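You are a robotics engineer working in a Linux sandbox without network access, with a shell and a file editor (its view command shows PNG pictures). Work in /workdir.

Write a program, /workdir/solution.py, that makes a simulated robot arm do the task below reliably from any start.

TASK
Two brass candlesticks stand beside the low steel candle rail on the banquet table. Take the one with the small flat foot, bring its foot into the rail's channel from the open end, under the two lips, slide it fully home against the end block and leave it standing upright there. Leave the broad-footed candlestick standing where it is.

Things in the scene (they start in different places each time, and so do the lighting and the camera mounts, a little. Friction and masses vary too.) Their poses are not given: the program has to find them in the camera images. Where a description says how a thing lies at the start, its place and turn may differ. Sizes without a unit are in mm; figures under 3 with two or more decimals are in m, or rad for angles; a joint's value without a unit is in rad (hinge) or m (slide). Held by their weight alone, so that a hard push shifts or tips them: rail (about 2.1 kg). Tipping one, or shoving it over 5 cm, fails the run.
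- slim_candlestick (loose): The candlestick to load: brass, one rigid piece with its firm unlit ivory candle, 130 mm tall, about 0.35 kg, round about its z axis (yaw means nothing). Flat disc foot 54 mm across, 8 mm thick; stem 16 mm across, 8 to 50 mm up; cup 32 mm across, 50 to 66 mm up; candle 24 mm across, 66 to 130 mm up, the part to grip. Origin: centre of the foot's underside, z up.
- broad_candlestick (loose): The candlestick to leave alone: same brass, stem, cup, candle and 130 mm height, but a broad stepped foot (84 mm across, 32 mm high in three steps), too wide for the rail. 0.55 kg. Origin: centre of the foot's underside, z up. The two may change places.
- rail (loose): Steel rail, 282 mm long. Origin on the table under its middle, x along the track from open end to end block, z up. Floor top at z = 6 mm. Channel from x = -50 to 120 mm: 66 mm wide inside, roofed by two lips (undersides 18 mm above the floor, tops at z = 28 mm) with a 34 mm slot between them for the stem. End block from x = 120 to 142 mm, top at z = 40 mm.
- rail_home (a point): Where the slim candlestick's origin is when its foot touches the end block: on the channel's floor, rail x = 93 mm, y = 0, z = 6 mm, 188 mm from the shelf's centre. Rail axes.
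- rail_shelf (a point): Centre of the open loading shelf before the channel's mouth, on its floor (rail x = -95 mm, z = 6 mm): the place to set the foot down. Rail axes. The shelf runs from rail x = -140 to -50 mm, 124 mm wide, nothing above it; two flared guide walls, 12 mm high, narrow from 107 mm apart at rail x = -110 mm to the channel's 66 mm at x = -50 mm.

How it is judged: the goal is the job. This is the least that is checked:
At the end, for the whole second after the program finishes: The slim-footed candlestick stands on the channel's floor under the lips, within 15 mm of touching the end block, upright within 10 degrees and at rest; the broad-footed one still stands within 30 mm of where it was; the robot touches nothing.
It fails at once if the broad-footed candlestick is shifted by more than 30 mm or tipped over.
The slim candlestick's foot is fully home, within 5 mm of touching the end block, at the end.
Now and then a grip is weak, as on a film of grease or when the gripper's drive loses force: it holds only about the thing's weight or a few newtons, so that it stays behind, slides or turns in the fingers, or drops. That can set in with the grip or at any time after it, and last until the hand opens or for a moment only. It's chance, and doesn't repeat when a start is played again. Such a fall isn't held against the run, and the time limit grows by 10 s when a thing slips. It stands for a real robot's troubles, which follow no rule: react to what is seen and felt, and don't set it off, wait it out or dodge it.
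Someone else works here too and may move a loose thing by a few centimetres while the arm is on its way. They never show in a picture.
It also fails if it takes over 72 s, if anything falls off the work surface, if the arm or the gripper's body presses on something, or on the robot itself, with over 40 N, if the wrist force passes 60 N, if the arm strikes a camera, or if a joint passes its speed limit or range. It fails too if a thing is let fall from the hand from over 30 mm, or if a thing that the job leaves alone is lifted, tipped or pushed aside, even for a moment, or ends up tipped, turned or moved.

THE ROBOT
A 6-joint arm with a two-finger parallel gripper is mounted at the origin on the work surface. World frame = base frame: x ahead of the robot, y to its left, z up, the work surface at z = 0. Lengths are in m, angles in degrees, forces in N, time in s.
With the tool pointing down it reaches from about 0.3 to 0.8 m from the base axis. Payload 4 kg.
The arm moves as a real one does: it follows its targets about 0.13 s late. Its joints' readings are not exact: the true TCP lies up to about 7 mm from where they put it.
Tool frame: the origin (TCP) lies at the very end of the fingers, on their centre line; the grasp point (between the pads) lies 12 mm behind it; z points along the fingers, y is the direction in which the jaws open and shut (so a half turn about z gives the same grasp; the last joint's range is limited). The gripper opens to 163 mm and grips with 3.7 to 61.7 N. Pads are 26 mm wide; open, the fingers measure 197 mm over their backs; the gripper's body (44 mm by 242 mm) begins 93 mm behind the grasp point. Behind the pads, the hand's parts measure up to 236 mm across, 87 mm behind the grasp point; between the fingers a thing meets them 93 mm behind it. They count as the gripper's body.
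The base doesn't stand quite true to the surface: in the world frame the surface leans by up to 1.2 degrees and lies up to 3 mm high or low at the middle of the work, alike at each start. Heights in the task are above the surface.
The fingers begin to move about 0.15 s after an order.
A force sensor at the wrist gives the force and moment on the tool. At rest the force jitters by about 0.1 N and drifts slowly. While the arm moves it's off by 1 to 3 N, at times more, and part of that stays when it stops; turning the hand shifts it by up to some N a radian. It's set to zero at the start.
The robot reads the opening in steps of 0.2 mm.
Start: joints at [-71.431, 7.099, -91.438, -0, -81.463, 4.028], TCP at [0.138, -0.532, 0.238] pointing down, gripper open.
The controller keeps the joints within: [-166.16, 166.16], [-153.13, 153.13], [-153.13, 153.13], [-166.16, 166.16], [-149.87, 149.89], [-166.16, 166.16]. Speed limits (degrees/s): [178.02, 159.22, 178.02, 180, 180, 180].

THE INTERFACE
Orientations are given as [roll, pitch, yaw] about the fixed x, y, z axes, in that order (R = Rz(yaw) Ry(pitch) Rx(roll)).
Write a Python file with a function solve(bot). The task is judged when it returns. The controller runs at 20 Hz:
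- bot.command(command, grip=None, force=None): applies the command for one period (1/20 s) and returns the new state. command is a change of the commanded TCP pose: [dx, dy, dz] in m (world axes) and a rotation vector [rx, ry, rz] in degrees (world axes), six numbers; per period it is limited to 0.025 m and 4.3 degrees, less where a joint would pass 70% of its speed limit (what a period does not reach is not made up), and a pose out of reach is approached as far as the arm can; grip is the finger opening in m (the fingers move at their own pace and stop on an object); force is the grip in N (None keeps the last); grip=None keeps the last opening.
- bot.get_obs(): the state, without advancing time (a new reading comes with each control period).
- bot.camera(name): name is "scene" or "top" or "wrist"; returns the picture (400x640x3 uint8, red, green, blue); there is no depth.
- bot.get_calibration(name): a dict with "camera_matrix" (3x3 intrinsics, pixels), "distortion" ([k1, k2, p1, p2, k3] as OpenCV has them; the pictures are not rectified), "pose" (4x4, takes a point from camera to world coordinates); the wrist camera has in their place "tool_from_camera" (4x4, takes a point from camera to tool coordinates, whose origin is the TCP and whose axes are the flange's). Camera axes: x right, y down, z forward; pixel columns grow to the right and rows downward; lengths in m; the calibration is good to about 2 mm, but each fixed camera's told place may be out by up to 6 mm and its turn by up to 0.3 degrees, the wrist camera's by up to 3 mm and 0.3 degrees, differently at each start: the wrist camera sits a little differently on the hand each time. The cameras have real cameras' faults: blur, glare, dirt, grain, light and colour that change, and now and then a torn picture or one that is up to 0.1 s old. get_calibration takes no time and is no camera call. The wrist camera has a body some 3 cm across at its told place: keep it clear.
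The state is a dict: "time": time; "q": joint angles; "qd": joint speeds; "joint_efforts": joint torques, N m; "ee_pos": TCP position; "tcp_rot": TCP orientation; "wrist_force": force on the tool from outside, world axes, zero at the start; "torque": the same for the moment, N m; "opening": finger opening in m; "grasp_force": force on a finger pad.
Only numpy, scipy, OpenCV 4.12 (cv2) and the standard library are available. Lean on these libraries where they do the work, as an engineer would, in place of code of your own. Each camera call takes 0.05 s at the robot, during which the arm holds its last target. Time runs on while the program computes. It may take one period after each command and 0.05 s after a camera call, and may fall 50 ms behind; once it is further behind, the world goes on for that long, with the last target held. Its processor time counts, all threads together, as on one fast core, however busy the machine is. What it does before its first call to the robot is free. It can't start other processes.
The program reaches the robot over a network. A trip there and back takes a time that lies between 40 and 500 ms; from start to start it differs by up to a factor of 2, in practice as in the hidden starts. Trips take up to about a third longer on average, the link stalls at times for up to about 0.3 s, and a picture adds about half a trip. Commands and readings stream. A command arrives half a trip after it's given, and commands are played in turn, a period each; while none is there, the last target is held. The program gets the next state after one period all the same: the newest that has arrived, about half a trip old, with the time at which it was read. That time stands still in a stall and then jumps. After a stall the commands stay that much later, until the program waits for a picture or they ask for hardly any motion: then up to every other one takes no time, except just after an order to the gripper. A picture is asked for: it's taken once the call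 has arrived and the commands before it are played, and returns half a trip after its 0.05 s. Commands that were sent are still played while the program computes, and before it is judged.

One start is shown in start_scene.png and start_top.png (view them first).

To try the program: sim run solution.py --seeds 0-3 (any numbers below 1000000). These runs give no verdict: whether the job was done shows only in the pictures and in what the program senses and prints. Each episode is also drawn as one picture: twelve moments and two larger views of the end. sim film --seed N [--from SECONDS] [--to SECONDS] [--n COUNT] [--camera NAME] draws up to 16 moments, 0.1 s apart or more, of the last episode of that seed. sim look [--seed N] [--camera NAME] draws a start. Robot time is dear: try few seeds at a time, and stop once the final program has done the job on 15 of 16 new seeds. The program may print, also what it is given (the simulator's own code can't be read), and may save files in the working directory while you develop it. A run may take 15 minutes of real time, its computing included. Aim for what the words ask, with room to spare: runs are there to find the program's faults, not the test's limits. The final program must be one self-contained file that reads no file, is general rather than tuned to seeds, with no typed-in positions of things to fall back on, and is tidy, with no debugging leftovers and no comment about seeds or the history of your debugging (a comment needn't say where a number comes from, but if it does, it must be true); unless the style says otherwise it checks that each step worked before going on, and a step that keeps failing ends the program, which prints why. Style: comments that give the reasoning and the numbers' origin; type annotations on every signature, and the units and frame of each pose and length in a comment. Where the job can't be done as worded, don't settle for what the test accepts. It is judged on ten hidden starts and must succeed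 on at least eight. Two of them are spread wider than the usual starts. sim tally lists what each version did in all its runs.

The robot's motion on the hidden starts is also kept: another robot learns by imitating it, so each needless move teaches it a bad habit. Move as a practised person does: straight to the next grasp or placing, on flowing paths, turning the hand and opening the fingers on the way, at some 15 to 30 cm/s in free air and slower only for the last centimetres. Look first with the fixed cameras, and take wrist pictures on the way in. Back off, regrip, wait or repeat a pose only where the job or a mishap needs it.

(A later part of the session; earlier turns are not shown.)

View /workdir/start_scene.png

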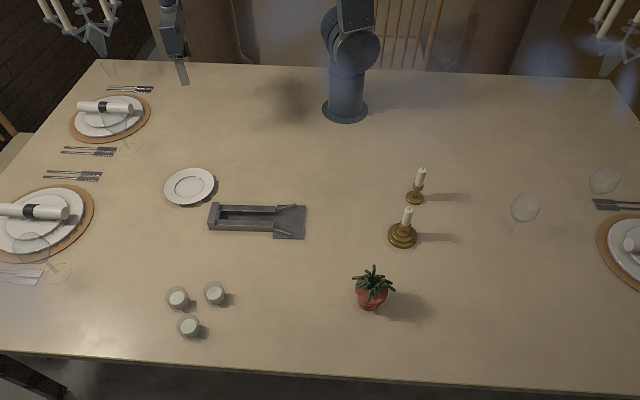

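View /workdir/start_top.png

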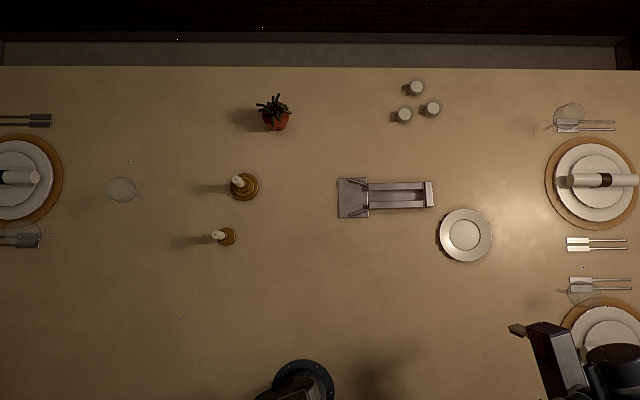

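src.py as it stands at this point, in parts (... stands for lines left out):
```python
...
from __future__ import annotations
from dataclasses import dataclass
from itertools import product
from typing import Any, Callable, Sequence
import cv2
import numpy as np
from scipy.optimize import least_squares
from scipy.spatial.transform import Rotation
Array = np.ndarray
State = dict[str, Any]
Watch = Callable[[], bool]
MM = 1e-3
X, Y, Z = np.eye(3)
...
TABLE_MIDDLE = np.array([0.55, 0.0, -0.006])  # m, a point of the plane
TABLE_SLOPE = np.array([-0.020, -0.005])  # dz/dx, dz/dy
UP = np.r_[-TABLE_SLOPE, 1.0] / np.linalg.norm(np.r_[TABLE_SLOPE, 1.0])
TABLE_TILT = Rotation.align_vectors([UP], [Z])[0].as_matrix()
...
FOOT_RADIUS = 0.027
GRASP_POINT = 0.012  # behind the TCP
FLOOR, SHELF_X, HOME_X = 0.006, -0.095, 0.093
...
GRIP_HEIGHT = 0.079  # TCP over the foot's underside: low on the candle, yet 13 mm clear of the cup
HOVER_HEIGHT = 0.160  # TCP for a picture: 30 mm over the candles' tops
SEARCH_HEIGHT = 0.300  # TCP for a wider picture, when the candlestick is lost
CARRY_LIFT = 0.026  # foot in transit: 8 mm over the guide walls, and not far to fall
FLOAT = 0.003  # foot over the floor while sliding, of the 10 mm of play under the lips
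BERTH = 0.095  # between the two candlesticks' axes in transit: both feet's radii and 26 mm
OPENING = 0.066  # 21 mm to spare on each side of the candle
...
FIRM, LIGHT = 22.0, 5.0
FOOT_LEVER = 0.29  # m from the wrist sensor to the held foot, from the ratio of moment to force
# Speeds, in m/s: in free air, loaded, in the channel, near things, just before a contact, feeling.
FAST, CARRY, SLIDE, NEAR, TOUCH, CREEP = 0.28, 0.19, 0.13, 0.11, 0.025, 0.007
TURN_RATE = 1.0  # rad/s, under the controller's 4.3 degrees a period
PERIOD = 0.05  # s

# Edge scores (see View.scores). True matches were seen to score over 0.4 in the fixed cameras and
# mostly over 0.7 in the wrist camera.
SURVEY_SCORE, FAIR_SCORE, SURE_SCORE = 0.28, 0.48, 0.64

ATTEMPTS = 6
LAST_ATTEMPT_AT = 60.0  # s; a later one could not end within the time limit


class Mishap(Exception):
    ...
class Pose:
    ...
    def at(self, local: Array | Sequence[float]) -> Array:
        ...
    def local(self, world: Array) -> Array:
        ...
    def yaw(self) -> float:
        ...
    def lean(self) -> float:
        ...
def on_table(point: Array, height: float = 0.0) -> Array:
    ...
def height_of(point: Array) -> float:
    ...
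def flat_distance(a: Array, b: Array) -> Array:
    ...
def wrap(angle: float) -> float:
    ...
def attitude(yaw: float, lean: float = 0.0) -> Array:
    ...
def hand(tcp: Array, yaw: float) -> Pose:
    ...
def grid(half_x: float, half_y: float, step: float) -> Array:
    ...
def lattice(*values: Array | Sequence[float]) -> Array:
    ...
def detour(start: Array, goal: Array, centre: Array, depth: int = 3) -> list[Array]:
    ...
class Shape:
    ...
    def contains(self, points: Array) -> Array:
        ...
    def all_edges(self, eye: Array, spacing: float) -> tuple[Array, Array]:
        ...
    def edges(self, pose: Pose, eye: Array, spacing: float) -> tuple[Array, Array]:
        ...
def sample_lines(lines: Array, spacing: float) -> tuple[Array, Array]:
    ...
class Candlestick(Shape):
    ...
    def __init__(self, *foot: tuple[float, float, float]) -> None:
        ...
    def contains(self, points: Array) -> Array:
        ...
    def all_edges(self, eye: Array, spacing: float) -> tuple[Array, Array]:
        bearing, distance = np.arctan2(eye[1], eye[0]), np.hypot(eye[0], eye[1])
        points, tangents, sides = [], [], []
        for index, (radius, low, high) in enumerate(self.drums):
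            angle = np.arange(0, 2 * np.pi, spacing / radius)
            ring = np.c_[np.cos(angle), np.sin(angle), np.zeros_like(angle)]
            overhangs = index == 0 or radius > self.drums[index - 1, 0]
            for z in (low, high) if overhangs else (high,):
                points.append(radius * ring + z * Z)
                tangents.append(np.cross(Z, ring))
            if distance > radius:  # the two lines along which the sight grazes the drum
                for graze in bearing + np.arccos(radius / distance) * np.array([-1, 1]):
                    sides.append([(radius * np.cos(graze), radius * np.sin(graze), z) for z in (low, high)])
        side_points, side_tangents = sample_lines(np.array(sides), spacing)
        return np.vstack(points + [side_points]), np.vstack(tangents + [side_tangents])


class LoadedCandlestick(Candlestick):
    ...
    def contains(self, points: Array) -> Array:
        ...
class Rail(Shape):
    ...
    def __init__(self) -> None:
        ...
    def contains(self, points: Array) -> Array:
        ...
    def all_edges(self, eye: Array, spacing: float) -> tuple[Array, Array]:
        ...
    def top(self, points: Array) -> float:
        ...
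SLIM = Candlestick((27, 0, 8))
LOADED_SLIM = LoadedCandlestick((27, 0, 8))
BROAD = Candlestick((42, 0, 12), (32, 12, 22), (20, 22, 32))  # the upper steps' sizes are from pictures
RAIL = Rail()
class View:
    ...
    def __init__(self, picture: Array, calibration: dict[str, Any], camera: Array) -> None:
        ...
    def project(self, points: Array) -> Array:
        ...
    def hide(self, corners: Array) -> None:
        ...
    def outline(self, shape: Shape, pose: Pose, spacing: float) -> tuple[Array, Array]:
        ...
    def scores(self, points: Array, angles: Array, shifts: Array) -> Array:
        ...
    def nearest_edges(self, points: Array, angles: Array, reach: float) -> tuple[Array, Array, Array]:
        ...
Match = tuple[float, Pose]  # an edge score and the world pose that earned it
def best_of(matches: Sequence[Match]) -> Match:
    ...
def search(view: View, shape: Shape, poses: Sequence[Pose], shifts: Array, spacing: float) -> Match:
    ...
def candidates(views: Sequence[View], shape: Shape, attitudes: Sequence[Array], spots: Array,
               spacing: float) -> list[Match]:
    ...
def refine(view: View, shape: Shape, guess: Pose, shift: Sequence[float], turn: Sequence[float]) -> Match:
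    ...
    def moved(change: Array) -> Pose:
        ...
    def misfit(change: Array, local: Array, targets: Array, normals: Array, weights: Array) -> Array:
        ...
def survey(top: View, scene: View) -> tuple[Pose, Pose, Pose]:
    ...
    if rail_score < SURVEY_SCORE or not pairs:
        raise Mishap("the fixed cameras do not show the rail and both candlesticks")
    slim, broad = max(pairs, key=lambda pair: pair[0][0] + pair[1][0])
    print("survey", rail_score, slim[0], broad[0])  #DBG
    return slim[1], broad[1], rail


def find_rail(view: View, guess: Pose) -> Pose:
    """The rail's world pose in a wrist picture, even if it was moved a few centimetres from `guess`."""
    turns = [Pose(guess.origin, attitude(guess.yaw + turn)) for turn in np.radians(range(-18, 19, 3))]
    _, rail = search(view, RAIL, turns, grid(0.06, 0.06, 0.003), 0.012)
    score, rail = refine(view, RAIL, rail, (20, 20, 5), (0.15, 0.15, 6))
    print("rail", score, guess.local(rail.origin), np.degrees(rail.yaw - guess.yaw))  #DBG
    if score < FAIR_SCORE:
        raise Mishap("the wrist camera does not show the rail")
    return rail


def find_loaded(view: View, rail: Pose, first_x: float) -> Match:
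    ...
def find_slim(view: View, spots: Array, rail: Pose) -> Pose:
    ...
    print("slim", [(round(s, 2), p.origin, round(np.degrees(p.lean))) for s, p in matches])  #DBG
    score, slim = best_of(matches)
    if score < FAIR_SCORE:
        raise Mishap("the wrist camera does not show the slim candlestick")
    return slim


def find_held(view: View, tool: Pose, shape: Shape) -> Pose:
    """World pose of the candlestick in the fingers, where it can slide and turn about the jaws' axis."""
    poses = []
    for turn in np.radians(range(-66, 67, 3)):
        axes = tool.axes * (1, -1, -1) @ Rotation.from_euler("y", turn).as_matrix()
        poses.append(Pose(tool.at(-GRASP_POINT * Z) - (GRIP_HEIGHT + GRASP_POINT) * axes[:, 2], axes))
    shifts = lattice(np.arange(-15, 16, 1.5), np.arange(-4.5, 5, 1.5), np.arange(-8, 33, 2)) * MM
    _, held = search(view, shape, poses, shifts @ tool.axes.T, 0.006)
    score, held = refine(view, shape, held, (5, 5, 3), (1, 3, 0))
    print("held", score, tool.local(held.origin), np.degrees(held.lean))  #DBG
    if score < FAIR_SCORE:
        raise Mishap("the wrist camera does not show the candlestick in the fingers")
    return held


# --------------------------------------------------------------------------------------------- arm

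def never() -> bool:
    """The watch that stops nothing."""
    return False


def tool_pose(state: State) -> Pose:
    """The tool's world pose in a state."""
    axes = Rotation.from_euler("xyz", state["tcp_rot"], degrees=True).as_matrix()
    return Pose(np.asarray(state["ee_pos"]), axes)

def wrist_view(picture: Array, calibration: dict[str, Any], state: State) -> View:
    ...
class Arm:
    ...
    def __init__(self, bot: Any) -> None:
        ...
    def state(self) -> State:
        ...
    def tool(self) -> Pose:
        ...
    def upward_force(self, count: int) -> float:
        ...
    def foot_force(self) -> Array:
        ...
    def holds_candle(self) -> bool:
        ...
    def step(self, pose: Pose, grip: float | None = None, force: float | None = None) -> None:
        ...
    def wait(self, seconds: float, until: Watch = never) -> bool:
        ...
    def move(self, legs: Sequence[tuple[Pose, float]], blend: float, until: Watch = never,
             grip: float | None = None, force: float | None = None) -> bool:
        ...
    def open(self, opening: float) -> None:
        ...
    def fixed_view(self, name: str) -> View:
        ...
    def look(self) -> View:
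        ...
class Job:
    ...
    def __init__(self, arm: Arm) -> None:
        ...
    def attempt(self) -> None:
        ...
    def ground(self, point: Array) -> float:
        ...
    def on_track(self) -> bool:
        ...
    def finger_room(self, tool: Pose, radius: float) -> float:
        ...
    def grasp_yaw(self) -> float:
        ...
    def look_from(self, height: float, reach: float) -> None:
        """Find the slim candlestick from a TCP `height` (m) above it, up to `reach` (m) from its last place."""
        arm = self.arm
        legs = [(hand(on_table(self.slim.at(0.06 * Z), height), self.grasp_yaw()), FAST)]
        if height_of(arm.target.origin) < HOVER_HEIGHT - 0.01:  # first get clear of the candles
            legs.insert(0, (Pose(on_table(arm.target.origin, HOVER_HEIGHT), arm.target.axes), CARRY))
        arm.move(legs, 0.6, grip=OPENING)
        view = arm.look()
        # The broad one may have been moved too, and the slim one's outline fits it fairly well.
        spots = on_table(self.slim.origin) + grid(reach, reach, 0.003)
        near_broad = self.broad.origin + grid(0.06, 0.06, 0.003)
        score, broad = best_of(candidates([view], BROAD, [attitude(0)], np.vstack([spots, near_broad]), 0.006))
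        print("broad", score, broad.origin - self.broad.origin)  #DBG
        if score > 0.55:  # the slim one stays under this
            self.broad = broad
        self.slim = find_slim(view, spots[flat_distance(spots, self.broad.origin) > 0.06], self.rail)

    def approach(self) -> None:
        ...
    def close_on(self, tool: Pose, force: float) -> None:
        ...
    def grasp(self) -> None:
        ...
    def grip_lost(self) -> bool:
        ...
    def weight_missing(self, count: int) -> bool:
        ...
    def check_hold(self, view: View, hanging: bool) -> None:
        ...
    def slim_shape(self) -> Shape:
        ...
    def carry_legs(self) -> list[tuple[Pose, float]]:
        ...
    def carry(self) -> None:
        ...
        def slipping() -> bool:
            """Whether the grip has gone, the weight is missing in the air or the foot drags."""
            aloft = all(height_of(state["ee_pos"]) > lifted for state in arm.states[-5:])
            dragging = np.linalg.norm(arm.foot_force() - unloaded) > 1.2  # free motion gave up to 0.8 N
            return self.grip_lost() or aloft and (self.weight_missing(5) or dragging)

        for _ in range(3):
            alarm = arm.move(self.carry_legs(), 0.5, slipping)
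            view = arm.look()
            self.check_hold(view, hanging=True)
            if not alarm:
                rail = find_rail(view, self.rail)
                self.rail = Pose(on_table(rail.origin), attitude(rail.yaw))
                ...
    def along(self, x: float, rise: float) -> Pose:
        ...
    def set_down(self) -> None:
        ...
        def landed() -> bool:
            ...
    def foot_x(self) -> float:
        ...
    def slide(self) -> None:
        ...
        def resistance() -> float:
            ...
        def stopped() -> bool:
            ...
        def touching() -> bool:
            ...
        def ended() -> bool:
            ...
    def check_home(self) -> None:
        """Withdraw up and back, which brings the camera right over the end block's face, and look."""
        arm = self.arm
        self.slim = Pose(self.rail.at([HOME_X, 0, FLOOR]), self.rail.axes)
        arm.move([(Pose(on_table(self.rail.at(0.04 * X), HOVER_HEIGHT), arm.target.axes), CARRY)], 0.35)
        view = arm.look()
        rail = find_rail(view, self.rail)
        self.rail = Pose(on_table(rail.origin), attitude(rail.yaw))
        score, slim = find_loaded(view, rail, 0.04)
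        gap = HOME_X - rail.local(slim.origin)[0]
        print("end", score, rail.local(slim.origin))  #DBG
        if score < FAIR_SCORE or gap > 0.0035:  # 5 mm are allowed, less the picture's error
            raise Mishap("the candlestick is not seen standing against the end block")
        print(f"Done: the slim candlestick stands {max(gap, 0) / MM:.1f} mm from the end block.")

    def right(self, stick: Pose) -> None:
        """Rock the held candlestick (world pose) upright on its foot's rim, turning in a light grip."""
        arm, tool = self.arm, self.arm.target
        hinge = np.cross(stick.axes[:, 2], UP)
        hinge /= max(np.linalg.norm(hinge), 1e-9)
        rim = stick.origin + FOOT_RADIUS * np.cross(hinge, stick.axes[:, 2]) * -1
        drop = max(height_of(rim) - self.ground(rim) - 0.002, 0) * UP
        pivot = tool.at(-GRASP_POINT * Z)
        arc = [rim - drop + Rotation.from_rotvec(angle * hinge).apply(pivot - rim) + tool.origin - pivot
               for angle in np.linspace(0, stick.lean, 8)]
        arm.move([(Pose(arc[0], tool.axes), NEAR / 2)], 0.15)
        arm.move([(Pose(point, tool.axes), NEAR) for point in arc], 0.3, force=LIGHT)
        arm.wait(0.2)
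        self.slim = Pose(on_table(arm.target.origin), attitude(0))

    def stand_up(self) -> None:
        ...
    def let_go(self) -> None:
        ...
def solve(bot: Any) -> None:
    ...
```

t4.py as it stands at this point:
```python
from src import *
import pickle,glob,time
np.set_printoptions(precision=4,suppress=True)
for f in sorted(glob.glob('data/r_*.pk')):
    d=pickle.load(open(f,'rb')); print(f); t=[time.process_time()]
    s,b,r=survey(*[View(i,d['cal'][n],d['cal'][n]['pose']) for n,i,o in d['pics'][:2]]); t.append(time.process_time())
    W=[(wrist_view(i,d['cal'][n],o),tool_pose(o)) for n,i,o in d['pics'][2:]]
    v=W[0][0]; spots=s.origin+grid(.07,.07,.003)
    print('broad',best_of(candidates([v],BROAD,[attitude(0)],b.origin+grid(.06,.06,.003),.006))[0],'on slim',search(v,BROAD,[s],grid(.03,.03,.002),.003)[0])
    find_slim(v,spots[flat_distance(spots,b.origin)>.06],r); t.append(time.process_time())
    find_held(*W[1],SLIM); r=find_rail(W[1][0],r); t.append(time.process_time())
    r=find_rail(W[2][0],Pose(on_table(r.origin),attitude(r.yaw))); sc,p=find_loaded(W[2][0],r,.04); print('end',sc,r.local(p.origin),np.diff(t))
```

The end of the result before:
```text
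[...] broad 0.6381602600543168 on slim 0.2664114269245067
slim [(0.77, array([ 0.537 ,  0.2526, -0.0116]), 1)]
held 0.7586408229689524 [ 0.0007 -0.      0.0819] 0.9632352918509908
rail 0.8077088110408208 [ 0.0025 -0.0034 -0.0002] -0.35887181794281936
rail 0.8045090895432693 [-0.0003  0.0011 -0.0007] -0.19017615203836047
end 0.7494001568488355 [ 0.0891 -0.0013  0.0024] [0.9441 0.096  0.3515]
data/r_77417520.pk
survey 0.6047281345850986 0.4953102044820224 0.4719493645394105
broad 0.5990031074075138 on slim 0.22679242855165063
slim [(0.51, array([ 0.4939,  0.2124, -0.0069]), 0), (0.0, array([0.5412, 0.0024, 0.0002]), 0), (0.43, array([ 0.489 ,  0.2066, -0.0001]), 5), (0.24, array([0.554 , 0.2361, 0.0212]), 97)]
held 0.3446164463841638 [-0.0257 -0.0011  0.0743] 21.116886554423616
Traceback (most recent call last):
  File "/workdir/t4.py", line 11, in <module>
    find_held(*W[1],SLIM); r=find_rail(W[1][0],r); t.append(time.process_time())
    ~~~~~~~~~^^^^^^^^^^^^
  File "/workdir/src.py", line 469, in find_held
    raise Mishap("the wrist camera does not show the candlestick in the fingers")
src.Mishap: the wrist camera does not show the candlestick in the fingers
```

```bash
cd /workdir; cat > t5.py <<'E'
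from src import *
import pickle,sys
d=pickle.load(open(f'data/r_77417520.pk','rb'))
o_=[]
for n,i,o in d['pics'][2:4]:
    v=wrist_view(i,d['cal'][n],o); print(v.grain)
    m=np.linalg.norm(v.direction,axis=2)
    o_.append(np.hstack([i[:,160:480,::-1],cv2.cvtColor((m[:,160:480]*255).astype(np.uint8),cv2.COLOR_GRAY2BGR)]))
cv2.imwrite('m.png',cv2.resize(np.hstack(o_),None,fx=1.5,fy=1.5))
E
python3 t5.py
```

View /workdir/m.png

```text
0.00045505881533026694
0.00047762525607831775
```

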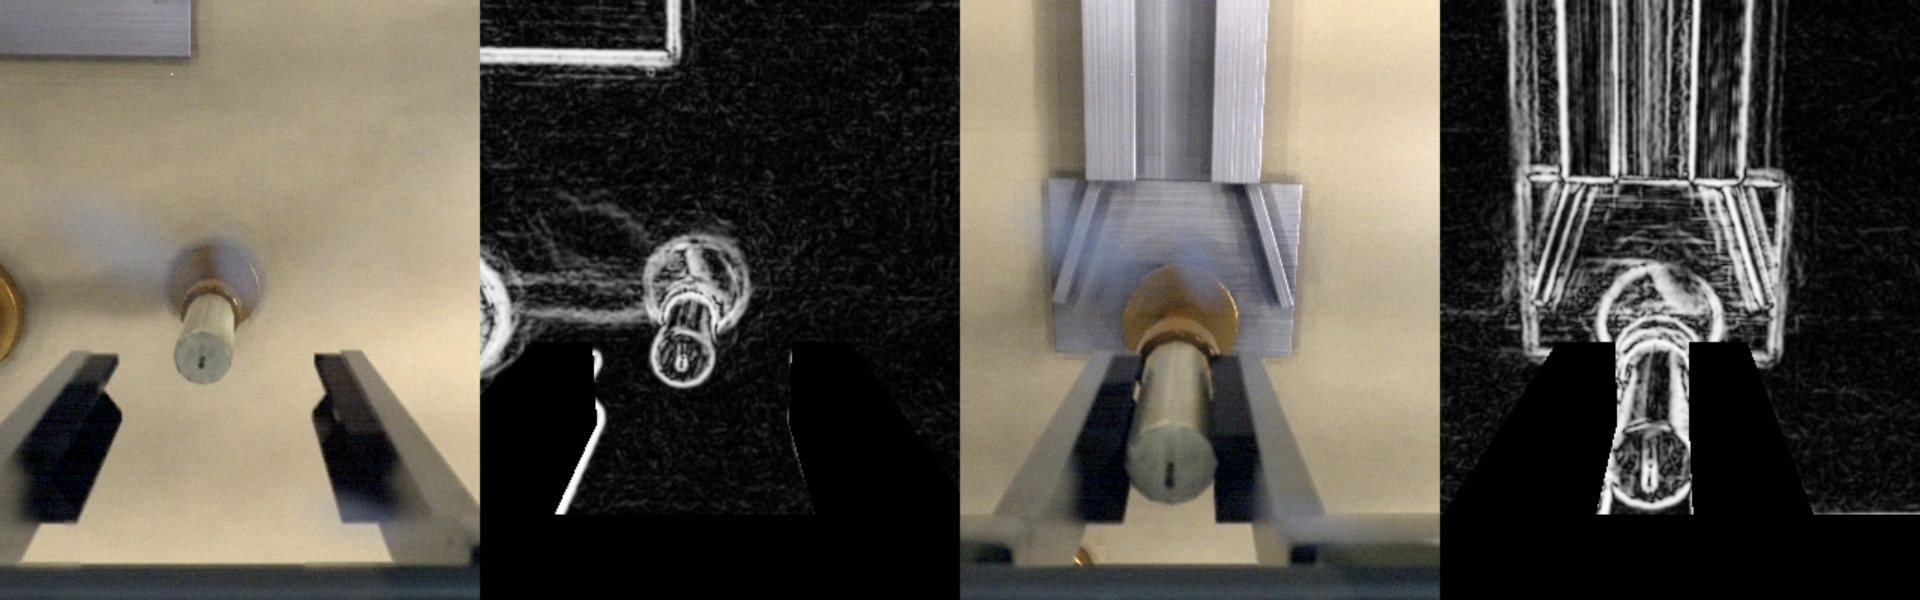

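```bash
cd /workdir; cat > t5.py <<'E'
from src import *
import pickle,sys
np.set_printoptions(precision=4,suppress=True)
d=pickle.load(open(f'data/r_77417520.pk','rb'))
n,i,o=d['pics'][3]; v=wrist_view(i,d['cal'][n],o); tool=tool_pose(o)
shifts = lattice(np.arange(-15, 16, 1.5), np.arange(-4.5, 5, 1.5), np.arange(-8, 33, 2)) * MM
for turn in np.radians(range(-66, 67, 3)):
    axes = tool.axes * (1, -1, -1) @ Rotation.from_euler("y", turn).as_matrix()
    p=Pose(tool.at(-GRASP_POINT * Z) - (GRIP_HEIGHT + GRASP_POINT) * axes[:, 2], axes)
    s,q=search(v,SLIM,[p],shifts@tool.axes.T,.006); print(round(np.degrees(turn)),round(s,2),tool.local(q.origin)-tool.local(p.origin),round(search(v,SLIM,[q],np.zeros((1,3)),.002)[0],2))
E
python3 t5.py
```

```text
-66 0.11 [-0.003 -0.003  0.02 ] 0.09
-63 0.12 [ 0.003   0.0045 -0.002 ] 0.11
-60 0.16 [-0.015 -0.003  0.01 ] 0.13
-57 0.19 [-0.015 -0.003  0.01 ] 0.18
-54 0.22 [-0.015 -0.003  0.008] 0.21
-51 0.24 [-0.0135 -0.003   0.002 ] 0.19
-48 0.26 [-0.015 -0.003  0.008] 0.24
-45 0.28 [-0.015 -0.003  0.008] 0.22
-42 0.29 [-0.012 -0.003  0.   ] 0.23
-39 0.26 [-0.0105 -0.0045  0.    ] 0.23
-36 0.24 [-0.006 -0.003 -0.008] 0.21
-33 0.25 [-0.006  0.     0.008] 0.2
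-30 0.21 [-0.003 -0.     0.002] 0.18
-27 0.22 [-0.0135 -0.      0.002 ] 0.16
-24 0.25 [-0.015   0.0015  0.008 ] 0.19
-21 0.25 [-0.0135  0.      0.008 ] 0.25
-18 0.26 [-0.015  0.     0.032] 0.24
-15 0.37 [-0.015 -0.    -0.008] 0.34
-12 0.5 [-0.015 -0.    -0.006] 0.48
-9 0.5 [-0.0135  0.      0.008 ] 0.49
-6 0.56 [-0.0075  0.0015 -0.004 ] 0.54
-3 0.56 [-0.0045 -0.      0.01  ] 0.57
0 0.66 [0. 0. 0.] 0.64
3 0.59 [ 0.006   0.0015 -0.004 ] 0.58
6 0.51 [-0.0105  0.0015  0.01  ] 0.45
9 0.53 [-0.015  0.     0.014] 0.51
12 0.51 [-0.    -0.003  0.006] 0.47
15 0.55 [-0.009  -0.0015  0.024 ] 0.54
18 0.61 [-0.003 -0.003  0.02 ] 0.59
21 0.67 [ 0.0075 -0.      0.    ] 0.31
24 0.48 [ 0.006  0.    -0.002] 0.36
27 0.33 [-0.0015 -0.003   0.01  ] 0.45
30 0.3 [-0.0135  0.     -0.004 ] 0.11
33 0.39 [-0.003  -0.0045 -0.008 ] 0.31
36 0.47 [-0.0045 -0.003   0.    ] 0.38
39 0.44 [-0.006  -0.0045  0.012 ] 0.38
42 0.45 [-0.0045 -0.0045  0.018 ] 0.44
45 0.47 [-0.0135 -0.003   0.002 ] 0.42
48 0.46 [-0.003  -0.0045  0.03  ] 0.42
51 0.42 [-0.015 -0.003  0.012] 0.43
54 0.38 [-0.015 -0.003  0.006] 0.39
57 0.37 [-0.015 -0.003  0.008] 0.34
60 0.33 [-0.003 -0.003  0.016] 0.29
63 0.35 [-0.0105 -0.003   0.016 ] 0.32
66 0.35 [-0.0135 -0.003   0.022 ] 0.31
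```

```bash
cd /workdir; python3 - <<'E'
s=open('src.py').read()
s=s.replace('''        side_points, side_tangents = sample_lines(np.array(sides), spacing)
''','''        # Seen from near the axis the sides are short, and must not weigh more than they show.
        shortening = max(distance / np.linalg.norm(eye - 0.09 * Z), 0.05)
        side_points, side_tangents = sample_lines(np.array(sides), spacing / shortening)
''')
a=s.index('def find_held'); b=s.index('# ------',a)
s=s[:a]+'''def find_held(view: View, tool: Pose, shape: Shape) -> Pose:
    """World pose of the candlestick in the fingers, where it can slide and turn about the jaws' axis."""
    matches = []
    for most_turn, most_shift, most_slide in ((3, 7.5, 8), (66, 15, 32)):  # degrees, mm, mm
        poses = []
        for turn in np.radians(range(-most_turn, most_turn + 1, 3)):
            axes = tool.axes * (1, -1, -1) @ Rotation.from_euler("y", turn).as_matrix()
            poses.append(Pose(tool.at(-GRASP_POINT * Z) - (GRIP_HEIGHT + GRASP_POINT) * axes[:, 2], axes))
        shifts = lattice(np.arange(-most_shift, most_shift + 1, 1.5), np.arange(-4.5, 5, 1.5),
                         np.arange(-8, most_slide + 1, 2)) * MM
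        _, held = search(view, shape, poses, shifts @ tool.axes.T, 0.004)
        matches.append(refine(view, shape, held, (5, 5, 3), (1, 3, 0)))
        print("held", matches[-1][0], tool.local(matches[-1][1].origin), np.degrees(matches[-1][1].lean))  #DBG
        if matches[-1][0] > SURE_SCORE:  # it sits as it was taken: no need for the wide search
            break
    score, held = best_of(matches)
    if score < FAIR_SCORE:
        raise Mishap("the wrist camera does not show the candlestick in the fingers")
    return held


'''+s[b:]
s=s.replace('''def find_rail(view: View, guess: Pose) -> Pose:
    """The rail's world pose in a wrist picture, even if it was moved a few centimetres from `guess`."""
    turns = [Pose(guess.origin, attitude(guess.yaw + turn)) for turn in np.radians(range(-18, 19, 3))]
    _, rail = search(view, RAIL, turns, grid(0.06, 0.06, 0.003), 0.012)''','''def find_rail(view: View, guess: Pose, reach: float) -> Pose:
    """The rail's world pose in a wrist picture, up to `reach` (m) and 18 degrees from `guess`."""
    turns = [Pose(guess.origin, attitude(guess.yaw + turn)) for turn in np.radians(range(-18, 19, 2))]
    _, rail = search(view, RAIL, turns, grid(reach, reach, 0.002), 0.012)''')
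s=s.replace("rail = find_rail(view, self.rail)\n                self","rail = find_rail(view, self.rail, 0.06)\n                self").replace("rail = find_rail(view, self.rail)\n","rail = find_rail(view, self.rail, 0.012)\n")
s=s.replace("rim = stick.origin + FOOT_RADIUS * np.cross(hinge, stick.axes[:, 2]) * -1","rim = stick.origin + FOOT_RADIUS * np.cross(stick.axes[:, 2], hinge)")
s=s.replace("0.28, 0.48, 0.64","0.28, 0.42, 0.66").replace("score > 0.55:  # the slim one stays under this","score > 0.5:  # on the slim one, this outline was seen to score up to 0.35")
open('src.py','w').write(s)
E
sed -i 's/find_rail(W\[1\]\[0\],r)/find_rail(W[1][0],r,.06)/; s/attitude(r.yaw))); sc/attitude(r.yaw)),.012); sc/' t4.py; sed -i "s/print('end',sc/print('empty',find_loaded(W[1][0],r,-.03)[0],'end',sc/" t4.py
OMP_NUM_THREADS=1 OPENBLAS_NUM_THREADS=1 python3 t4.py
```

```text
data/r_76353867.pk
survey 0.7125772902183609 0.5602238516922321 0.5887460948997347
broad 0.7602254231770833 on slim 0.2805865161307824
slim [(0.78, array([ 0.5117,  0.2523, -0.007 ]), 0)]
held 0.8605465066844019 [ 0.0013 -0.0004  0.0825] 1.4927559862786486
rail 0.801014331502652 [-0.0002 -0.0024  0.0024] -1.7883691051977537
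rail 0.8386344992416283 [-0.0018  0.0011  0.0019] -0.15619875198113325
empty 0.09363918660957123 end 0.6321167579064002 [ 0.0916 -0.0024  0.0059] [0.8285 0.0768 0.2023]
data/r_76353872.pk
survey 0.736814074982607 0.6143419562185712 0.5811911087213635
broad 0.7236699062565761 on slim 0.24886576334635416
slim [(0.77, array([ 0.5472,  0.2849, -0.0116]), 1)]
held 0.8560674176897322 [ 0.0005 -0.0013  0.0807] 0.5761929971232492
rail 0.8075474938680959 [ 0.0032 -0.0046  0.0007] 0.13333533169423198
rail 0.7942630798836064 [-0.0015  0.0008  0.    ] -0.18504471584060742
empty 0.10481015462723989 end 0.7015074711696357 [ 0.0913 -0.0018  0.0058] [0.94   0.0917 0.2158]
data/r_76353927.pk
survey 0.612852821887379 0.5545784485689178 0.4102675453715444
broad 0.6828967100821886 on slim 0.2841728814214254
slim [(0.79, array([ 0.6007,  0.1939, -0.0132]), 1)]
held 0.819107404436384 [ 0.0008 -0.0002  0.0821] 1.5210957762190072
rail 0.8195952316810344 [0.0002 0.0004 0.0019] -2.5627394180608696
rail 0.8330858396262528 [-0.0019 -0.0002  0.0003] -0.07749605178825152
empty 0.16341664656153265 end 0.7165011870555389 [ 0.0913 -0.0011  0.0043] [0.8756 0.0804 0.1788]
data/r_76353960.pk
survey 0.6523087192589129 0.5516851707045081 0.5126233689672554
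broad 0.7749562889638574 on slim 0.21815507188975383
slim [(0.8, array([ 0.5356,  0.1449, -0.0083]), 0)]
held 0.8306107875279017 [ 0.0006 -0.      0.0831] 1.3516955199205805
rail 0.7866947324535963 [ 0.0039 -0.0021  0.0005] 0.5953074587278586
rail 0.7111928612294823 [-0.0007  0.0011 -0.001 ] 0.034624684439400685
empty 0.08613511217318899 end 0.6517860752761744 [ 0.0898 -0.0007  0.0058] [0.9421 0.0811 0.1898]
data/r_77417512.pk
survey 0.6503671458069707 0.4825611543923784 0.5000933316652026
broad 0.6610404086777888 on slim 0.2329534890388679
slim [(0.77, array([ 0.537 ,  0.2523, -0.0095]), 1)]
held 0.7730395907447452 [0.0011 0.0001 0.0796] 0.7740961726135749
rail 0.810998280843099 [ 0.0025 -0.0034 -0.0008] -0.3109073783309026
rail 0.8042421533993864 [-0.0003  0.0011 -0.0007] -0.23810419561278384
empty 0.06032801462599069 end 0.7406064057961489 [ 0.0892 -0.0014  0.0027] [0.9447 0.0902 0.2137]
data/r_77417520.pk
survey 0.6047281345850986 0.5036800400208435 0.46738065064137935
broad 0.6098881312779018 on slim 0.180235107312493
slim [(0.5, array([ 0.4939,  0.2122, -0.0064]), 0), (0.0, array([0.5412, 0.0024, 0.0002]), 0), (0.36, array([ 0.4948,  0.2106, -0.0028]), 5), (0.21, array([0.5525, 0.2332, 0.022 ]), 97)]
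held 0.6930513160173283 [ 0.0004 -0.0001  0.0816] 1.2975737561724887
rail 0.7492347239341647 [ 0.0011 -0.0009  0.0031] -1.200686951408626
rail 0.7298941570779551 [-0.0012  0.0009  0.0015] -0.29513936203111174
empty 0.09630687296891413 end 0.6517863213261471 [ 0.0904 -0.002   0.0055] [0.9438 0.5923 0.2193]
data/r_77417522.pk
survey 0.7291834119340064 0.6232436449043314 0.5626353243807773
broad 0.73827416371491 on slim 0.3106296182536393
slim [(0.74, array([ 0.606 ,  0.165 , -0.0099]), 0)]
held 0.7869894462719298 [-0.0005 -0.0007  0.0825] 0.4839285048739978
rail 0.824013180202908 [ 0.0031  0.0052 -0.0021] 0.35338104532718
rail 0.7984078455452968 [-0.0017 -0.     -0.004 ] -0.09593823782148614
empty 0.004612263679504395 end 0.753388658354554 [ 0.0896 -0.0006  0.0059] [0.9452 0.0853 0.1685]
data/r_77524385.pk
survey 0.6973204882801526 0.6322725599624035 0.6021544235875004
broad 0.7814861899928043 on slim 0.31878358574323756
slim [(0.73, array([ 0.4846,  0.2085, -0.0057]), 0)]
held 0.8383002387152778 [ 0.001  -0.0006  0.0807] 0.29781521389345916
rail 0.8143522358376142 [-0.0034 -0.0045  0.0017] -2.4897332182842264
rail 0.8136835569976478 [-0.0026  0.0018 -0.0007] -0.16586391918750892
empty 0.11448203363726216 end 0.7305104702333861 [ 0.0898 -0.0016  0.0059] [0.764  0.0867 0.179 ]
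data/r_77525434.pk
survey 0.5475304590906729 0.51281890685162 0.44792904325031574
broad 0.718102655727485 on slim 0.25001765659877234
slim [(0.78, array([ 0.5698,  0.109 , -0.0076]), 0)]
held 0.7822579620890535 [0.0005 0.0006 0.0788] 0.9758877638760528
rail 0.8291655417049633 [ 0.0059 -0.007   0.0017] 2.188137821605876
rail 0.7541020970237716 [-0.0007  0.0013 -0.0006] -0.024284831212233387
empty 0.06315917823150868 end 0.6598749281484869 [ 0.0898 -0.0013  0.006 ] [0.9219 0.0828 0.2191]
data/r_77532357.pk
survey 0.7347834681121397 0.5846561186939048 0.5921204529567302
broad 0.7971740230437248 on slim 0.2625504084995815
slim [(0.77, array([ 0.6496,  0.243 , -0.0158]), 1)]
held 0.8405977037217882 [ 0.0006 -0.0016  0.0836] 0.9166629335748914
rail 0.8439226708870023 [ 0.006   0.0031 -0.0006] -1.3948803031854449
rail 0.8050760863511965 [0.0007 0.0003 0.0008] -0.0873442478027668
empty 0.17535556181696535 end 0.7790368357012348 [ 0.0881 -0.0003  0.0058] [0.9112 0.091  0.2212]
data/r_77540314.pk
survey 0.6717405722174846 0.49087088295488857 0.5518304971209422
broad 0.7538670131138393 on slim 0.30200533185686385
slim [(0.75, array([ 0.5215,  0.3102, -0.0072]), 0)]
held 0.7897823400664747 [-0.0004  0.0004  0.0803] 0.47954122606127386
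rail 0.8174886530095881 [-0.0031  0.0012  0.0007] -2.168401181348351
rail 0.8339718006275318 [-0.0012 -0.0004 -0.001 ] -0.19212695859281828
empty 0.06962150556069834 end 0.7306888286884015 [ 0.0894 -0.0012  0.0058] [0.9677 0.0894 0.1866]
```

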